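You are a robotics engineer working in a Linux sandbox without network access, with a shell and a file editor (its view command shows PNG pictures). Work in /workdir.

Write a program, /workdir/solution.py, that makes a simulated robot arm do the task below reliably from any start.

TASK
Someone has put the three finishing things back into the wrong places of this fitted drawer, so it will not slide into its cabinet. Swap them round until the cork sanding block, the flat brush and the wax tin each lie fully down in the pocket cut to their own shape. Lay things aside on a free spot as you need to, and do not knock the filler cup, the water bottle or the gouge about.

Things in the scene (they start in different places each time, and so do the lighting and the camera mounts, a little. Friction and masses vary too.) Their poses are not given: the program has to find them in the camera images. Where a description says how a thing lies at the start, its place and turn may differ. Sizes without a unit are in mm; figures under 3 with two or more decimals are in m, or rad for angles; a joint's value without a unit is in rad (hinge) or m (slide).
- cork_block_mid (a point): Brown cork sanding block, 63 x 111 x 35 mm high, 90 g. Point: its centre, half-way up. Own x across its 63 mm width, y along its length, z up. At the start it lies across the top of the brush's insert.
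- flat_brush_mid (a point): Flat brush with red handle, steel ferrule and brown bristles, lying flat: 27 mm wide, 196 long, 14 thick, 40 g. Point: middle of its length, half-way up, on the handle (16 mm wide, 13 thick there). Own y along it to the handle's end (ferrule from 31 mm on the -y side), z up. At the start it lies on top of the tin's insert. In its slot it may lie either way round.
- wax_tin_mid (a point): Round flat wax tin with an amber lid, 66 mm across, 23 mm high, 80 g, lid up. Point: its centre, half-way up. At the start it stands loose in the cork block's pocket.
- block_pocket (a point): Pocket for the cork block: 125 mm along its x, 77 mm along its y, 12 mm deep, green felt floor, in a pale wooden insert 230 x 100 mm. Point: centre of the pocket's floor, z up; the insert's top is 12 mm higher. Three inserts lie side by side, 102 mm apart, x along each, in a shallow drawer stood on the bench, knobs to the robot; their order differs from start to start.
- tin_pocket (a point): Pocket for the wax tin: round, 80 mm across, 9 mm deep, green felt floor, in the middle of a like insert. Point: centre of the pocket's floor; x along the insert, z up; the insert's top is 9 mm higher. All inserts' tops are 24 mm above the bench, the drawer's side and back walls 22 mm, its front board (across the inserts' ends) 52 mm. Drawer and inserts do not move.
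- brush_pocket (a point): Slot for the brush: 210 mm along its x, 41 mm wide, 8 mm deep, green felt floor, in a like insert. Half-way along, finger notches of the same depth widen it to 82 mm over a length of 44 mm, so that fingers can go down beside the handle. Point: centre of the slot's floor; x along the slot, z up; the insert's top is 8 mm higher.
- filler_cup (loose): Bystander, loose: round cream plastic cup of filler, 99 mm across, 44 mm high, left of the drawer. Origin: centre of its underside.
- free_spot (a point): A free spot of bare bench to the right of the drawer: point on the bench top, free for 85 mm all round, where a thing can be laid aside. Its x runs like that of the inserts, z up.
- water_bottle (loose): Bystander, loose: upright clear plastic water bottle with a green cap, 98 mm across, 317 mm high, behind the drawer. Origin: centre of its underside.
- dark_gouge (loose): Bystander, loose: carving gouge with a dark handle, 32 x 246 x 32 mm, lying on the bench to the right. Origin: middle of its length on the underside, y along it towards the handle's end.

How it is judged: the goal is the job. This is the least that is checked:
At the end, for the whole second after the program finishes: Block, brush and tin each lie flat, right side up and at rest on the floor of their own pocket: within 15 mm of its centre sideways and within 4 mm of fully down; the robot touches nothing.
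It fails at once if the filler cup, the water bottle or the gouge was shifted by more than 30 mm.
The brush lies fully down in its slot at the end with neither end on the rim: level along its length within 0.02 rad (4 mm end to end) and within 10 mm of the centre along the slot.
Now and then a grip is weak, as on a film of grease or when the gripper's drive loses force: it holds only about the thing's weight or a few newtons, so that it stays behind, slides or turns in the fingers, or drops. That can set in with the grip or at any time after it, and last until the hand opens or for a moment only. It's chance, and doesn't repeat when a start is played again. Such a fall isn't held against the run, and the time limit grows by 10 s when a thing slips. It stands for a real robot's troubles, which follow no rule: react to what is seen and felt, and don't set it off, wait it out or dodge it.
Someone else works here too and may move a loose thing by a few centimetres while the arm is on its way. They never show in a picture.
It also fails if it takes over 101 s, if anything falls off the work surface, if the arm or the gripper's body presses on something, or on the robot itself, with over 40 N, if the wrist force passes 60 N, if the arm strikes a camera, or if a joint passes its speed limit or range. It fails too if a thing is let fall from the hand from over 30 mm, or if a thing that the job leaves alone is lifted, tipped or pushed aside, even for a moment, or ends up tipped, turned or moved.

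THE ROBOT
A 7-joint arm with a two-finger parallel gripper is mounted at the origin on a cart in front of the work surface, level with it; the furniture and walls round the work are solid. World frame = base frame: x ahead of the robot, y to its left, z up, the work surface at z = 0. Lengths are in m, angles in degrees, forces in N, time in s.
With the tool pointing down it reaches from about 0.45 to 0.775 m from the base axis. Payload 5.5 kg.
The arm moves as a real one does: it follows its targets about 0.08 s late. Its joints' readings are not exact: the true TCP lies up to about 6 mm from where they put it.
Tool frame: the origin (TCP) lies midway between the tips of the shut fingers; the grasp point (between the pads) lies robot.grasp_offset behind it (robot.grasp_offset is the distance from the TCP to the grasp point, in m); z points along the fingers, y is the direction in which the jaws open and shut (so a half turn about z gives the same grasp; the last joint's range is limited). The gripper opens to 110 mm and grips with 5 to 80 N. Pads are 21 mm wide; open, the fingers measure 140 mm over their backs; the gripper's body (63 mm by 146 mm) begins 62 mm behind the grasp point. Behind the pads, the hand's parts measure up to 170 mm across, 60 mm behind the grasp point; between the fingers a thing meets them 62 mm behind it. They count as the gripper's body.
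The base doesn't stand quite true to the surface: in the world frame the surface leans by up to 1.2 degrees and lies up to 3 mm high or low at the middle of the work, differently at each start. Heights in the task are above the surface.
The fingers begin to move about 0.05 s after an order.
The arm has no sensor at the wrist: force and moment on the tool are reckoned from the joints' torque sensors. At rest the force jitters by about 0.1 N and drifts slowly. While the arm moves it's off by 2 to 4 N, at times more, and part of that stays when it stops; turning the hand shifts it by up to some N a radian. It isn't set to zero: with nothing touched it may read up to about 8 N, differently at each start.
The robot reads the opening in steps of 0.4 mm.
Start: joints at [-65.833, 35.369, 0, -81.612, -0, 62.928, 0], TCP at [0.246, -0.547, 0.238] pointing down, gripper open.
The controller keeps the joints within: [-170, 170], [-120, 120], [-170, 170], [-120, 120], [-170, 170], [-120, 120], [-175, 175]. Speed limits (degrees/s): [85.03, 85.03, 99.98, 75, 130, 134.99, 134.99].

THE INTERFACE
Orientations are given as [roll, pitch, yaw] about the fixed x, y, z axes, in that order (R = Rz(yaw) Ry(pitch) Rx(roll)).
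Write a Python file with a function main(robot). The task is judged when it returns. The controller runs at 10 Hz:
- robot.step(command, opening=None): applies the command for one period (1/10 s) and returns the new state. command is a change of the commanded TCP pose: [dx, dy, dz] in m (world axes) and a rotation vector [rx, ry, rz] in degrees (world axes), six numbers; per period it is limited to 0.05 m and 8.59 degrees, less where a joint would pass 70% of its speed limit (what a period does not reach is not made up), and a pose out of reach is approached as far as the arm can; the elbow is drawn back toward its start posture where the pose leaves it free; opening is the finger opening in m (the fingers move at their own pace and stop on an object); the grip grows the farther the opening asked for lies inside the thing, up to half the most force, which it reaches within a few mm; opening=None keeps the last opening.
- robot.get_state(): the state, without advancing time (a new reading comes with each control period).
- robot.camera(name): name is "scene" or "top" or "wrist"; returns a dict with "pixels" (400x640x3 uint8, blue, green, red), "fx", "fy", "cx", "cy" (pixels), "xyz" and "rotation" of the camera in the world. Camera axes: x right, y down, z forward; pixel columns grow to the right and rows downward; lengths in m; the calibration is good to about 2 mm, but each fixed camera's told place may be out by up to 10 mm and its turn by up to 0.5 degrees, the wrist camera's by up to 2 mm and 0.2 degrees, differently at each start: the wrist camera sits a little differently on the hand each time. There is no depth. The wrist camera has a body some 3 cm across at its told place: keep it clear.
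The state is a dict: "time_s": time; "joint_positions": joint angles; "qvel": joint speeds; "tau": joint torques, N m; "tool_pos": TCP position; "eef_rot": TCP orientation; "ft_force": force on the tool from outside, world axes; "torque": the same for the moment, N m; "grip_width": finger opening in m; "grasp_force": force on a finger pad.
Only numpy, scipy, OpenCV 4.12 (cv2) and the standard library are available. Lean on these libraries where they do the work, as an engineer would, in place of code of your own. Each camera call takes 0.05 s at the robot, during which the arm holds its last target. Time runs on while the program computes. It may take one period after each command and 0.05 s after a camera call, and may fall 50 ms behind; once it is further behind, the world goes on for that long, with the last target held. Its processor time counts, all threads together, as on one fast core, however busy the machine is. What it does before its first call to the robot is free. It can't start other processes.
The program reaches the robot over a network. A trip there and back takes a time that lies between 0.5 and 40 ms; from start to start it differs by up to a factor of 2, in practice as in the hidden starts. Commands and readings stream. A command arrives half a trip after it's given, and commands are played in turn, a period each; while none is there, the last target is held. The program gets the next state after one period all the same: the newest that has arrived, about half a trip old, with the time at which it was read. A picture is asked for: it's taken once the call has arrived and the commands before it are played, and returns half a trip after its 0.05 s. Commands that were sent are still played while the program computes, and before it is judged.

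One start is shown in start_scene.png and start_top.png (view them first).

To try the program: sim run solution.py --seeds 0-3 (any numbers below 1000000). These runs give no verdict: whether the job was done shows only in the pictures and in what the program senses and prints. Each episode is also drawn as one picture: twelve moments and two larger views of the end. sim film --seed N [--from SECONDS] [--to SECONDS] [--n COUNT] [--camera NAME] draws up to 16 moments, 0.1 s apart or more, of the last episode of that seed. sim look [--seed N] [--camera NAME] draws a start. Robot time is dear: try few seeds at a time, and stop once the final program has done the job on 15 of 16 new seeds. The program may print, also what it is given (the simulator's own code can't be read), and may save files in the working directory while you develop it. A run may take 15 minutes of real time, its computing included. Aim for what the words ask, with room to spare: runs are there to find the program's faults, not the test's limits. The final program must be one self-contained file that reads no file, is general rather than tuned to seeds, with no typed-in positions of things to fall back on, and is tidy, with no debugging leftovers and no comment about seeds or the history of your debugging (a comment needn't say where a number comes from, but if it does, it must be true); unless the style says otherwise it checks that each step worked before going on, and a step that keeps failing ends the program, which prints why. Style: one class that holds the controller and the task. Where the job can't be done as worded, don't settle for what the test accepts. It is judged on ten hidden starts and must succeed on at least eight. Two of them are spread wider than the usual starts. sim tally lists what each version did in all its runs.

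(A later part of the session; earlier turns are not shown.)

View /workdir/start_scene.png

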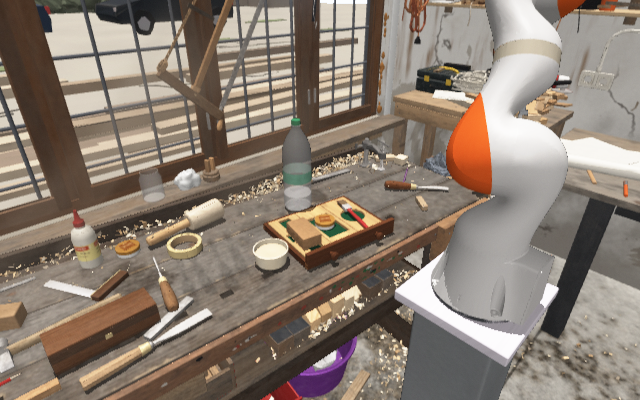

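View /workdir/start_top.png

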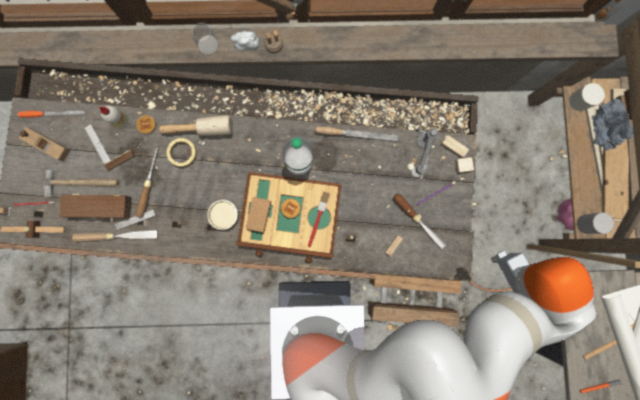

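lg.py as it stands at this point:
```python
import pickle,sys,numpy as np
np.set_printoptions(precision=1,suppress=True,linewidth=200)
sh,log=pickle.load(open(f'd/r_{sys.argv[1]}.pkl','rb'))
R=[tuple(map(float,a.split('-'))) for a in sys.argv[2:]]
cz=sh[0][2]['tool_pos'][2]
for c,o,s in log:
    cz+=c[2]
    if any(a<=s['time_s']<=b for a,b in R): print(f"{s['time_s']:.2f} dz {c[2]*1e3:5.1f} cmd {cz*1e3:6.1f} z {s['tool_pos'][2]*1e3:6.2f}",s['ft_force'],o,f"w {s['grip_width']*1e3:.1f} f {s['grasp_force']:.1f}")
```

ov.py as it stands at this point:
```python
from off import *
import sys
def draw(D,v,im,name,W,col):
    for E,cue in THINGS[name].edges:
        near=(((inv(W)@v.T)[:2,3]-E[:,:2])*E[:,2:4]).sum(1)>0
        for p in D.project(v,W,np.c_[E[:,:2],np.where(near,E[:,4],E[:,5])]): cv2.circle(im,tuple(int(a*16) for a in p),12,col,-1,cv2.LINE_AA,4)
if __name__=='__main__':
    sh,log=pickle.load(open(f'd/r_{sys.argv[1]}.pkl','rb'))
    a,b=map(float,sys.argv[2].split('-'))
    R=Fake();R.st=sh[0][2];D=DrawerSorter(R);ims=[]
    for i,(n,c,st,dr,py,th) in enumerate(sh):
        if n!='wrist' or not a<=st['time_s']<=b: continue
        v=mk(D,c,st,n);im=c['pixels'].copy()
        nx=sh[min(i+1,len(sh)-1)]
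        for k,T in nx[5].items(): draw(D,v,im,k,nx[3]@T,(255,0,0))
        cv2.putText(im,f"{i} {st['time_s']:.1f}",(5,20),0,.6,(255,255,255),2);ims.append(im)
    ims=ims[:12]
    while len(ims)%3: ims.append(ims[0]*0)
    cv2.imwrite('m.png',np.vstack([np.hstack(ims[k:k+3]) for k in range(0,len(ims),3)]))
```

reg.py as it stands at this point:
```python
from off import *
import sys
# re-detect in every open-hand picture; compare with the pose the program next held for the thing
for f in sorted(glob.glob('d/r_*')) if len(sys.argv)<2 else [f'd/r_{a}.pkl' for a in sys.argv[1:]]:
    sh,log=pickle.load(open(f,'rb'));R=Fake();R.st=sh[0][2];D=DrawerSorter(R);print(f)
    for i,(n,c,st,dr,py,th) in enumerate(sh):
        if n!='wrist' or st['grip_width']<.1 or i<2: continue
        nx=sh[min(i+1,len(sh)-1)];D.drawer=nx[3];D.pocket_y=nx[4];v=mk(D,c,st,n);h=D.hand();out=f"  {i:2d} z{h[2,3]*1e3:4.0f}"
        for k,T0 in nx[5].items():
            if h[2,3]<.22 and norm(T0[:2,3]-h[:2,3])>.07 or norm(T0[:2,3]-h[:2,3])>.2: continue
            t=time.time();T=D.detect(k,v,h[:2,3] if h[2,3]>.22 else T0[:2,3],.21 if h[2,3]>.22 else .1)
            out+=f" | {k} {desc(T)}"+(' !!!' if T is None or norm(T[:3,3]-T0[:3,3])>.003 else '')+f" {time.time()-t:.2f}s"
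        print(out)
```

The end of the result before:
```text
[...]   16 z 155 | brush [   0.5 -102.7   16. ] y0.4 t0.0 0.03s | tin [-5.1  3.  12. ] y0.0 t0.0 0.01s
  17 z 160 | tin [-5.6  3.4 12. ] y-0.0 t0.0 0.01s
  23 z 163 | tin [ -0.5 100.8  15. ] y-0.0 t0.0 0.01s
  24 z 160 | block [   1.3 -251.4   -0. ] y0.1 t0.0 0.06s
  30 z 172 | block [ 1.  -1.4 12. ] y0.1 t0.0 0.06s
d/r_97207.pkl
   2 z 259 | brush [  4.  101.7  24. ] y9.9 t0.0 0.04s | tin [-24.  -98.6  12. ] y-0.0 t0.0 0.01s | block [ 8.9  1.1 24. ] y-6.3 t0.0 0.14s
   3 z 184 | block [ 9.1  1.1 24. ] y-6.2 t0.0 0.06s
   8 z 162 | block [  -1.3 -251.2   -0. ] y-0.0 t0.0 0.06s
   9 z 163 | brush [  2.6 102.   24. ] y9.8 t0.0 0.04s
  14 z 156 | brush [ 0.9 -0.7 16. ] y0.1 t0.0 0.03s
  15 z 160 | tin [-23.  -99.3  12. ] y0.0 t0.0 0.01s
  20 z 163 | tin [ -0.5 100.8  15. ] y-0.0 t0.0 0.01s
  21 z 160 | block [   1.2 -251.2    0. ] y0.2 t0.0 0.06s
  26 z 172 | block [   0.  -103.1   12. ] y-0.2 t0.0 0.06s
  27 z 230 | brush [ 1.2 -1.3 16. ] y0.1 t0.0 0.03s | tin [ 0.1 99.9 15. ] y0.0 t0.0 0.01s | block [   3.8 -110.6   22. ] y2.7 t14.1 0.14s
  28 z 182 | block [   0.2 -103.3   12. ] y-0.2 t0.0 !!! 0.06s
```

```bash
cd /workdir; cat solution.py wrap.py > dev.py; sim run dev.py --seeds 1-4 | cut -c1-200
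```

```text
seed 1: ran (73.81 s, 0.7 s of it while the program computed)
  peaks (forces smoothed over 0.04 s; joint_speed as a share of its limit): {'wrist_N': 11.22, 'joint_speed': 0.43}
  printed:
      4.1 s  DBG bottle [192.  16.] spot [   1. -250.] {'block': 0.102, 'brush': 0, 'tin': -0.102} [514.3 229.5  -2.8]
      4.1 s  moving the block aside
      7.2 s  DBG pick block [-14.4  -2.8  24. ] -> [-14.5  -2.5  24. ] yaw -2.8 tilt 0.0 free [-14.6  -1.1  23.4] tilt 2.9 share 0.91 flat 0.89 ratio 0.99
      9.9 s  DBG in hand [-1.   0.2 -0.2] [ 0.   0.9 -0.1] 0.89 w 0.0625 f 40.0
     12.0 s  DBG in hand [-2.6  0.7 -0.8] [-0.   3.  -0.1] 0.99 w 0.0625 f 40.0
     13.4 s  DBG ease 62.3 62.5 26.3
     13.6 s  DBG ease 63.0 62.9 1.4
     16.3 s  DBG down False at -2.9
     18.4 s  DBG placed block [-0.5  0.1  0. ] yaw 0.0 tilt 0.0 free [  -0.4 -250.1   -1.2] tilt 1.9 share 0.97 flat 0.96 ratio 0.99
     18.4 s  moving the brush to its pocket
     23.4 s  DBG pick brush [ -1.8 -92.3  24. ] -> [ -1.6 -92.3  24. ] yaw 4.8 tilt 0.0 free [ -2.  -92.5  23.4] tilt 1.5 share 0.94 flat 0.91 ratio 0.99
     26.8 s  DBG in hand [-1.1  0.5 -0.8] [-0.1  3.   0. ] 0.93 w 0.0141 f 40.0
     27.7 s  DBG in hand [ 0.5  0.7 -2.8] [-0.  -2.4 -0.1] 0.90 w 0.0141 f 40.0
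     28.3 s  DBG ease 13.9 14.4 19.9
     28.5 s  DBG ease 14.3 14.4 10.3
     30.4 s  DBG down True at -0.2
     32.5 s  DBG placed brush [-0.2  0.8 -0. ] yaw -0.2 tilt 0.0 free [-66.4   3.1  28.1] tilt 3.7 share 0.91 flat 0.90 ratio 1.01
     32.5 s  moving the tin to its pocket
     35.1 s  DBG pick tin [ 2.6 99.6 12. ] -> [ 2.9 99.8 12. ] yaw 0.0 tilt 0.0 free [ 1.4 99.8  9.2] tilt 2.7 share 0.96 flat 0.78 ratio 0.89
     38.8 s  DBG in hand [-0.2  0.4 -0.2] [-0.  2. -0.] 0.99 w 0.0640 f 40.0
     40.5 s  DBG in hand [-0.4  0.4 -0.3] [-0.   2.5 -0. ] 0.99 w 0.0640 f 40.0
     41.1 s  DBG ease 63.8 64.0 38.8
     41.3 s  DBG ease 64.9 65.1 2.1
     44.0 s  DBG down False at -2.9
     46.0 s  DBG placed tin [-0.7 -0.   0. ] yaw 0.0 tilt 0.0 free [  -0.1 -102.2   15.8] tilt 1.9 share 0.99 flat 0.98 ratio 0.99
     46.0 s  moving the block to its pocket
     49.0 s  DBG pick block [   1.2 -249.7    0. ] -> [   1.3 -249.4   -0. ] yaw 0.2 tilt 0.0 free [   0.6 -248.7   -0.3] tilt 1.7 share 0.95 flat 0.92 ratio 0.98
     51.9 s  DBG in hand [-1.8  0.7  0.1] [ 0.   2.3 -0.1] 0.98 w 0.0625 f 40.0
     54.8 s  DBG in hand [-0.9  0.7  0.5] [-0.   1.2 -0.1] 0.96 w 0.0625 f 40.0
     55.7 s  DBG ease 62.3 62.5 26.8
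     55.9 s  DBG ease 63.0 62.9 1.0
     58.6 s  DBG down False at -2.9
     60.6 s  DBG placed block [3.8 0.7 5.7] yaw -1.0 tilt 5.9 free [  3.8 102.7  17.7] tilt 5.9 share 0.89 flat 0.74 ratio 0.83
     60.6 s  moving the block to its pocket
     63.0 s  DBG pick block [  3.8 102.9  17.3] -> [  4.8 103.   12. ] yaw 0.0 tilt 0.0 free [  3.3 103.6  17.7] tilt 3.6 share 0.78 flat 0.64 ratio 0.93
     66.9 s  DBG in hand [-2.7  0.5  1.5] [-0.   6.  -0.1] 0.84 w 0.0625 f 40.0
     66.9 s  the block is slipping; putting it back to grip it anew
     67.3 s  DBG ease 62.3 62.5 26.3
     67.5 s  DBG ease 63.0 62.9 1.5
     69.2 s  DBG down True at 0.1
     71.2 s  DBG placed block [ 0.6  1.3 -0. ] yaw -0.1 tilt 0.0 free [  3.5 103.5  16.8] tilt 5.3 share 0.91 flat 0.96 ratio 1.06
     72.3 s  all three lie in their pockets, off centre by 1.3 mm (brush), 1.2 mm (tin), 1.6 mm (block)
    rec 63571
seed 2: ran (59.86 s, 0.62 s of it while the program computed)
  peaks (forces smoothed over 0.04 s; joint_speed as a share of its limit): {'wrist_N': 9.53, 'joint_speed': 0.43}
  printed:
      3.6 s  DBG bottle [192.   0.] spot [   1. -250.] {'brush': 0.102, 'block': 0, 'tin': -0.102} [530.2 104.6  -2.6]
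      3.6 s  moving the block aside
      6.7 s  DBG pick block [  8.  100.9  24. ] -> [  7.5 101.2  24. ] yaw -1.9 tilt 0.0 free [  7.7 101.3  23.5] tilt 0.5 share 0.87 flat 0.86 ratio 0.99
      9.5 s  DBG in hand [-0.8 -0.8 -2.7] [ 0.   0.1 -0.1] 0.98 w 0.0625 f 40.0
     12.3 s  DBG in hand [-1.2 -0.9 -2.3] [ 0.   0.7 -0.1] 0.98 w 0.0625 f 40.0
     13.8 s  DBG ease 62.3 62.5 26.2
     14.0 s  DBG ease 63.0 62.9 1.2
     16.7 s  DBG down False at -3.0
     18.8 s  DBG placed block [-0.1 -1.7 -0. ] yaw -0.1 tilt 0.0 free [   0.4 -251.7   -0.9] tilt 0.8 share 0.97 flat 0.97 ratio 1.00
     18.8 s  moving the brush to its pocket
     21.9 s  DBG pick brush [ -1.7 -93.2  24. ] -> [ -1.6 -93.2  24. ] yaw -4.3 tilt 0.0 free [ -2.  -93.5  24.2] tilt 3.1 share 0.93 flat 0.93 ratio 0.99
     25.4 s  DBG in hand [-0.2 -1.  -3. ] [-0.1 -0.9  0.1] 0.95 w 0.0141 f 40.0
     27.0 s  DBG in hand [ 0.6 -1.  -3.2] [-0.1 -3.   0.1] 0.93 w 0.0141 f 40.0
     27.8 s  DBG ease 13.9 14.4 19.8
     28.0 s  DBG ease 14.3 14.4 10.3
     30.0 s  DBG down True at -0.6
     32.1 s  DBG placed brush [ 0.7 -1.7  0. ] yaw 0.1 tilt 0.0 free [-64.7  98.4  28.9] tilt 2.1 share 0.91 flat 0.91 ratio 1.01
     32.1 s  moving the tin to its pocket
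     34.7 s  DBG pick tin [21.9 -0.1 12. ] -> [22.2  0.3 12. ] yaw 0.0 tilt 0.0 free [21.1  0.9 10. ] tilt 2.6 share 0.90 flat 0.81 ratio 0.95
     38.4 s  DBG in hand [-0.8 -0.7 -0.5] [-0.   2.7 -0. ] 0.98 w 0.0636 f 39.8
     39.4 s  DBG in hand [-0.9 -0.7 -0.5] [ 0.  3. -0.] 0.98 w 0.0636 f 39.8
     39.9 s  DBG ease 63.4 64.0 38.3
     40.1 s  DBG ease 64.5 64.8 6.4
     41.7 s  DBG down True at 0.1
     43.7 s  DBG placed tin [-0.3 -1.3  0. ] yaw -0.0 tilt 0.0 free [   0.3 -102.5   15.8] tilt 3.1 share 0.99 flat 0.98 ratio 0.99
     43.7 s  moving the block to its pocket
     46.6 s  DBG pick block [   1.5 -251.7   -0. ] -> [   1.6 -251.4   -0. ] yaw 0.1 tilt 0.0 free [   0.8 -250.1   -2.2] tilt 2.5 share 0.90 flat 0.74 ratio 0.94
     49.6 s  DBG in hand [-1.2 -0.9 -1.9] [ 0.  1. -0.] 0.97 w 0.0625 f 40.0
     51.6 s  DBG in hand [-0.4 -0.8 -2.3] [ 0.  -0.2 -0.1] 0.99 w 0.0625 f 40.0
     52.6 s  DBG ease 62.3 62.5 26.5
     52.8 s  DBG ease 63.0 62.9 0.8
     55.5 s  DBG down False at -3.0
     57.5 s  DBG placed block [ 0.4 -1.4 -0. ] yaw -0.0 tilt 0.0 free [ 0.7 -0.2 12.8] tilt 2.4 share 0.97 flat 0.96 ratio 0.99
     58.4 s  all three lie in their pockets, off centre by 3.3 mm (brush), 1.6 mm (tin), 1.8 mm (block)
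    rec 55009
seed 3: ran (70.88 s, 0.92 s of it while the program computed)
  peaks (forces smoothed over 0.04 s; joint_speed as a share of its limit): {'wrist_N': 12.24, 'joint_speed': 0.46}
  printed:
      3.8 s  DBG bottle [188.  -8.] spot [   1. -250.] {'brush': 0.102, 'tin': 0, 'block': -0.102} [510.7 193.9  -4.4]
      3.8 s  moving the block aside
      7.1 s  DBG pick block [  6.5 103.3  24. ] -> [  6.5 103.3  24. ] yaw -6.5 tilt 0.0 free [  6.3 103.2  22.2] tilt 0.3 share 0.74 flat 0.67 ratio 0.95
      9.9 s  DBG in hand [ 4.6 -0.7 -1.2] [0. 1. 0.] 0.86 w 0.0625 f 40.0
     12.7 s  DBG in hand [ 4.7 -0.6 -1.2] [0.  0.7 0. ] 0.81 w 0.0625 f 40.0
     12.7 s  the block has slid in the fingers; allowing for that
     14.7 s  DBG ease 62.3 62.5 26.0
     14.9 s  DBG ease 63.0 62.9 1.1
     17.6 s  DBG down False at -2.9
     19.7 s  DBG placed block [-5.4 -1.1 -0. ] yaw 0.1 tilt 0.0 free [  -4.4 -250.9   -0.8] tilt 0.5 share 0.98 flat 0.98 ratio 1.00
     19.7 s  moving the brush to its pocket
     23.0 s  DBG pick brush [12.2 -3.9 24. ] -> [12.5 -3.9 24. ] yaw 8.8 tilt 0.0 free [11.9 -4.4 21.4] tilt 1.4 share 0.97 flat 0.90 ratio 0.96
     26.3 s  DBG in hand [-0.5 -0.7 -2.9] [-0.1  0.   0.1] 0.95 w 0.0141 f 40.0
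     27.4 s  DBG in hand [ 0.8 -0.8 -3.8] [-0.1 -3.5  0.2] 0.92 w 0.0141 f 40.0
     27.9 s  DBG ease 13.9 14.4 20.1
     28.1 s  DBG ease 14.3 14.4 10.3
     30.1 s  DBG down True at -0.5
     32.2 s  DBG placed brush [ 0.5 -1.1  0. ] yaw 0.1 tilt 0.0 free [-65.4  99.3  26.3] tilt 1.9 share 0.90 flat 0.89 ratio 0.99
     32.2 s  moving the tin to its pocket
     35.2 s  DBG pick tin [   5.1 -102.2   12. ] -> [   5.5 -102.    12. ] yaw 0.0 tilt 0.0 free [   4.2 -101.8    9.9] tilt 2.3 share 0.96 flat 0.84 ratio 0.92
     38.7 s  the tin slipped out of the fingers
     40.3 s  DBG placed tin [   5.1 -102.9   -3. ] yaw 0.0 tilt 0.0 free [   5.  -102.8   12.2] tilt 0.7 share 0.99 flat 0.98 ratio 1.00
     41.5 s  moving the tin to its pocket
     44.6 s  DBG pick tin [   5.  -102.8   12. ] -> [   5.3 -102.7   12. ] yaw 0.0 tilt 0.0 free [   4.1 -102.4   10. ] tilt 2.3 share 0.97 flat 0.85 ratio 0.92
     48.3 s  DBG in hand [-0.1 -0.5 -0.1] [0.  1.3 0. ] 0.99 w 0.0636 f 39.9
     49.4 s  DBG in hand [-0.4 -0.6 -0.3] [-0.  2. -0.] 0.98 w 0.0636 f 39.9
     49.8 s  DBG ease 63.4 64.0 38.4
     50.0 s  DBG ease 64.5 64.8 4.0
     51.7 s  DBG down True at -0.3
     53.7 s  DBG placed tin [-0.1 -0.6 -0. ] yaw -0.0 tilt 0.0 free [ 0.2 -0.4 14.8] tilt 1.7 share 0.98 flat 0.98 ratio 1.00
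     53.7 s  moving the block to its pocket
     56.9 s  DBG pick block [  -3.9 -250.7   -0. ] -> [  -3.9 -250.5   -0. ] yaw 0.3 tilt 0.0 free [  -4.2 -249.    -1.3] tilt 3.0 share 0.75 flat 0.65 ratio 0.96
     59.7 s  DBG in hand [ 5.2 -0.7 -1.1] [ 0.   0.8 -0. ] 0.83 w 0.0625 f 40.0
     61.1 s  DBG in hand [ 5.1 -0.7 -1. ] [ 0.   1.2 -0.1] 0.82 w 0.0625 f 40.0
     61.1 s  the block has slid in the fingers; allowing for that
     62.3 s  DBG ease 62.3 62.5 26.1
     62.5 s  DBG ease 63.0 62.9 1.4
     65.2 s  DBG down False at -2.9
     67.2 s  DBG placed block [-5.2 -1.   0. ] yaw -0.1 tilt 0.0 free [  -4.9 -102.7   12.3] tilt 0.8 share 0.97 flat 0.97 ratio 1.00
     69.5 s  all three lie in their pockets, off centre by 2.0 mm (brush), 0.5 mm (tin), 4.7 mm (block)
    rec 33117
seed 4: ran (59.88 s, 0.63 s of it while the program computed)
  peaks (forces smoothed over 0.04 s; joint_speed as a share of its limit): {'wrist_N': 13.82, 'joint_speed': 0.47}
  printed:
      3.3 s  DBG bottle [196.  -8.] spot [   4. -250.] {'block': 0.102, 'brush': 0, 'tin': -0.102} [458.1  78.2   0.5]
      3.3 s  moving the block aside
      6.4 s  DBG pick block [21.1 -3.3 24. ] -> [20.9 -3.1 24. ] yaw 2.5 tilt 0.0 free [20.8 -2.5 21.5] tilt 1.6 share 0.93 flat 0.91 ratio 0.96
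      9.1 s  DBG in hand [-2.1 -0.6 -1.3] [-0.   2.  -0.1] 0.94 w 0.0625 f 40.0
     11.2 s  DBG in hand [-2.2 -0.8 -2. ] [ 0.   2.1 -0. ] 0.98 w 0.0625 f 40.0
     12.6 s  DBG ease 62.3 62.5 26.6
     12.8 s  DBG ease 63.0 62.9 1.1
     15.5 s  DBG down False at -2.9
     17.6 s  DBG placed block [-0.1 -1.3 -0. ] yaw 0.0 tilt 0.0 free [   2.8 -251.    -2.1] tilt 3.6 share 0.95 flat 0.92 ratio 0.97
     17.6 s  moving the brush to its pocket
     20.8 s  DBG pick brush [ 12.  -98.1  24. ] -> [ 12.2 -98.2  24. ] yaw -0.2 tilt 0.0 free [ 11.6 -98.6  22.6] tilt 2.3 share 0.96 flat 0.92 ratio 0.96
     24.1 s  DBG in hand [-0.9 -0.7 -1.8] [-0.   1.6  0.1] 0.97 w 0.0141 f 40.0
     25.1 s  DBG in hand [ 0.9 -0.7 -3.7] [-0.1 -4.   0.2] 0.92 w 0.0141 f 40.0
     25.7 s  DBG ease 13.9 14.4 20.2
     25.9 s  DBG ease 14.3 14.4 10.3
     27.8 s  DBG down True at -0.2
     29.9 s  DBG placed brush [-0.1 -0.4  0. ] yaw 0.1 tilt 0.0 free [-65.8   1.4  26.6] tilt 1.7 share 0.92 flat 0.92 ratio 1.00
     29.9 s  moving the tin to its pocket
     32.7 s  DBG pick tin [ -0.  101.6  12. ] -> [  0.3 101.8  12. ] yaw 0.0 tilt 0.0 free [ -1.3 101.9   8.7] tilt 2.4 share 0.97 flat 0.69 ratio 0.86
     36.3 s  DBG in hand [-0.9 -0.7 -0.8] [0.  3.3 0. ] 0.99 w 0.0644 f 40.0
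     38.1 s  DBG in hand [-1.  -0.7 -1. ] [0.  3.4 0. ] 0.99 w 0.0644 f 40.0
     38.6 s  DBG ease 64.2 64.4 40.0
     38.8 s  DBG ease 65.3 65.5 2.3
     40.7 s  DBG down True at -0.3
     42.7 s  DBG placed tin [-0.6 -0.9 -0. ] yaw -0.0 tilt 0.0 free [  -0.3 -102.9   14.2] tilt 2.0 share 0.99 flat 0.99 ratio 0.99
     42.7 s  moving the block to its pocket
     45.7 s  DBG pick block [   4.6 -250.9   -0. ] -> [   4.8 -250.7   -0. ] yaw 0.4 tilt 0.0 free [   3.8 -250.1   -1.9] tilt 1.5 share 0.95 flat 0.84 ratio 0.95
     48.6 s  DBG in hand [-1.5 -0.8 -1.5] [ 0.   1.5 -0.1] 0.98 w 0.0625 f 40.0
     51.5 s  DBG in hand [-1.2 -0.6 -0.6] [ 0.   1.4 -0.2] 0.98 w 0.0625 f 40.0
     52.4 s  DBG ease 62.3 62.5 27.0
     52.6 s  DBG ease 63.0 62.9 1.4
     55.3 s  DBG down False at -2.9
     57.3 s  DBG placed block [ 0.6 -1.  -0. ] yaw -0.1 tilt 0.0 free [  0.3 101.1  11.3] tilt 0.5 share 0.96 flat 0.96 ratio 1.00
     58.4 s  all three lie in their pockets, off centre by 1.4 mm (brush), 1.4 mm (tin), 1.1 mm (block)
    rec 66270
seed 1 drawn, picture: /workdir/pics/film_12_1.png
seed 2 drawn, picture: /workdir/pics/film_12_2.png
seed 3 drawn, picture: /workdir/pics/film_12_3.png
seed 4 drawn, picture: /workdir/pics/film_12_4.png
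4 run
```

```bash
cd /workdir; python3 lg.py 33117 37.5-39 14.3-15.3; python3 lg.py 66270 38.3-39.4; python3 ov.py 33117 5-20; cp m.png m0.png; python3 ov.py 63571 54-73;cp m.png m1.png; python3 ov.py 63571 18-24; OMP_NUM_THREADS=1 python3 reg.py 63571
```

View /workdir/m0.png

View /workdir/m1.png

View /workdir/m.png

```text
14.38 dz  -0.0 cmd   38.2 z  38.18 [-0.6 -0.1 -0.4] 0.0 w 62.5 f 40.0
14.47 dz  -0.0 cmd   38.2 z  38.13 [-0.6 -0.3 -0.1] 0.0 w 62.5 f 40.0
14.57 dz   0.0 cmd   38.2 z  38.14 [-1.  -0.1 -0.2] 0.06233 w 62.5 f 40.0
14.68 dz   0.0 cmd   38.2 z  38.14 [-1.2 -0.  -0.3] 0.06233 w 62.5 f 26.0
14.78 dz   0.0 cmd   38.2 z  38.14 [-1.2 -0.  -0.2] 0.06295864500284196 w 62.9 f 2.9
14.88 dz   0.0 cmd   38.2 z  38.14 [-1.2 -0.1 -0.3] 0.06295864500284196 w 62.9 f 1.1
14.97 dz  -2.5 cmd   35.7 z  37.29 [-2.4  0.5  0.5] 0.06295864500284196 w 62.9 f 1.1
15.07 dz  -2.5 cmd   33.2 z  34.89 [-1.9 -1.6  0.1] 0.06295864500284196 w 62.9 f 1.1
15.18 dz  -2.5 cmd   30.7 z  32.38 [0.2 0.4 0.9] 0.06295864500284196 w 62.9 f 1.1
15.28 dz  -2.5 cmd   28.2 z  29.87 [-1.5  1.   1. ] 0.06295864500284196 w 62.9 f 1.1
37.54 dz  -0.3 cmd   20.7 z  20.97 [0.8 0.9 2.5] 0.08600000000000001 w 85.8 f 0.0
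37.64 dz  -0.2 cmd   20.6 z  20.68 [0.8 0.8 2. ] 0.08600000000000001 w 85.8 f 0.0
37.74 dz  -0.0 cmd   20.6 z  20.56 [-0.   0.   1.6] 0.08600000000000001 w 85.8 f 0.0
37.84 dz  -0.0 cmd   20.6 z  20.55 [-0.1  0.1  1.8] 0.08600000000000001 w 85.8 f 0.0
37.94 dz   0.0 cmd   20.6 z  20.55 [-0.2  0.2  1.5] 0.0 w 77.0 f 0.0
38.04 dz   0.0 cmd   20.6 z  20.55 [-0.3  0.2  1.4] 0.0 w 63.6 f 39.9
38.14 dz   0.0 cmd   20.6 z  20.55 [-0.3  0.2  1.4] 0.0 w 63.6 f 39.9
38.24 dz   2.3 cmd   22.8 z  21.34 [-0.2 -0.8  0.3] 0.0 w 64.8 f 3.0
38.34 dz   6.0 cmd   28.8 z  24.79 [ 0.3  0.4 -2.2] 0.0 w 64.4 f 2.2
38.44 dz   7.4 cmd   36.3 z  31.14 [-2.1  0.  -1.3] 0.0 w 25.2 f 0.0
38.54 dz   6.0 cmd   42.3 z  38.05 [ 0.   0.2 -1.3] 0.0 w 3.0 f 0.0
38.64 dz   0.0 cmd   42.3 z  42.08 [-0.1  0.6  1.1] 0.0 w 0.4 f 0.0
38.74 dz   0.0 cmd   42.3 z  42.31 [ 0.5  0.8 -0.8] 0.0 w 0.4 f 0.0
38.84 dz   3.6 cmd   45.8 z  43.48 [ 0.2  0.3 -1.3] 0.0 w 0.4 f 0.0
38.94 dz   9.3 cmd   55.1 z  48.84 [-1.3  2.2 -1.7] 0.0 w 0.4 f 0.0
38.32 dz  -0.0 cmd   55.3 z  55.32 [ 1.1 -2.8 -0.3] 0.0 w 64.4 f 40.0
38.42 dz  -0.0 cmd   55.3 z  55.27 [ 1.7 -3.  -0.1] 0.0 w 64.4 f 40.0
38.52 dz   0.0 cmd   55.3 z  55.27 [ 1.7 -2.9 -0.1] 0.06417999999999999 w 64.4 f 40.0
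38.62 dz   0.0 cmd   55.3 z  55.27 [ 1.8 -3.   0. ] 0.06417999999999999 w 64.4 f 40.0
38.72 dz   0.0 cmd   55.3 z  55.27 [ 1.7 -2.8 -0.1] 0.06532655537007911 w 65.1 f 5.0
38.82 dz   0.0 cmd   55.3 z  55.27 [ 1.5 -2.8 -0.2] 0.06532655537007911 w 65.5 f 2.3
38.92 dz  -2.5 cmd   52.8 z  54.41 [ 1.9 -1.7 -0.6] 0.06532655537007911 w 65.5 f 2.2
39.02 dz  -2.5 cmd   50.3 z  52.02 [ 2.3 -2.   0.8] 0.06532655537007911 w 65.5 f 2.2
39.12 dz  -2.5 cmd   47.8 z  49.51 [ 3.  -0.6  2.2] 0.06532655537007911 w 65.5 f 2.2
39.22 dz  -2.5 cmd   45.3 z  47.01 [ 1.6 -2.4  1.5] 0.06532655537007911 w 65.5 f 2.2
39.32 dz  -2.5 cmd   42.8 z  44.51 [ 1.  -2.6 -0.9] 0.06532655537007911 w 65.5 f 2.2
d/r_63571.pkl
   2 z 263 | brush [ -1.1 -92.2  24. ] y5.0 t0.0 0.03s | tin [ 3.  99.4 12. ] y0.0 t0.0 0.01s | block [-14.5  -2.5  24. ] y-3.4 t0.0 0.15s
   3 z 184 | block [-14.4  -2.8  24. ] y-3.0 t0.0 0.07s
   8 z 160 | block [  -1.  -249.8    0. ] y-0.2 t0.0 0.07s
   9 z 163
  10 z 163
  11 z 163 | brush [-68.7 -97.8  24. ] y-175.4 t0.0 !!! 0.03s
  16 z 155 | brush [ 0.8  0.9 16. ] y0.1 t0.0 0.03s | tin [ 3.2 99.2 12. ] y0.0 t0.0 0.01s
  17 z 160 | tin [ 2.6 99.6 12. ] y0.0 t0.0 0.01s
  22 z 163 | tin [  -0.8 -102.    15. ] y0.0 t0.0 0.01s
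  23 z 160 | block [   1.2 -249.7    0. ] y0.1 t0.0 0.07s
  28 z 172 | block [  3.8 103.   17.6] y-1.1 t5.7 0.07s
  29 z 178 | block [  0.7 102.5  12. ] y-0.3 t0.0 !!! 0.07s
  33 z 172 | block [  3.6 103.5  16.7] y0.9 t5.6 !!! 0.07s
  34 z 230 | brush [ 1.2  0.6 16. ] y0.2 t0.0 0.04s | tin [  -1.2 -101.8   15. ] y-0.0 t0.0 0.01s | block [  1.  103.2  12. ] y0.2 t0.0 0.15s
```

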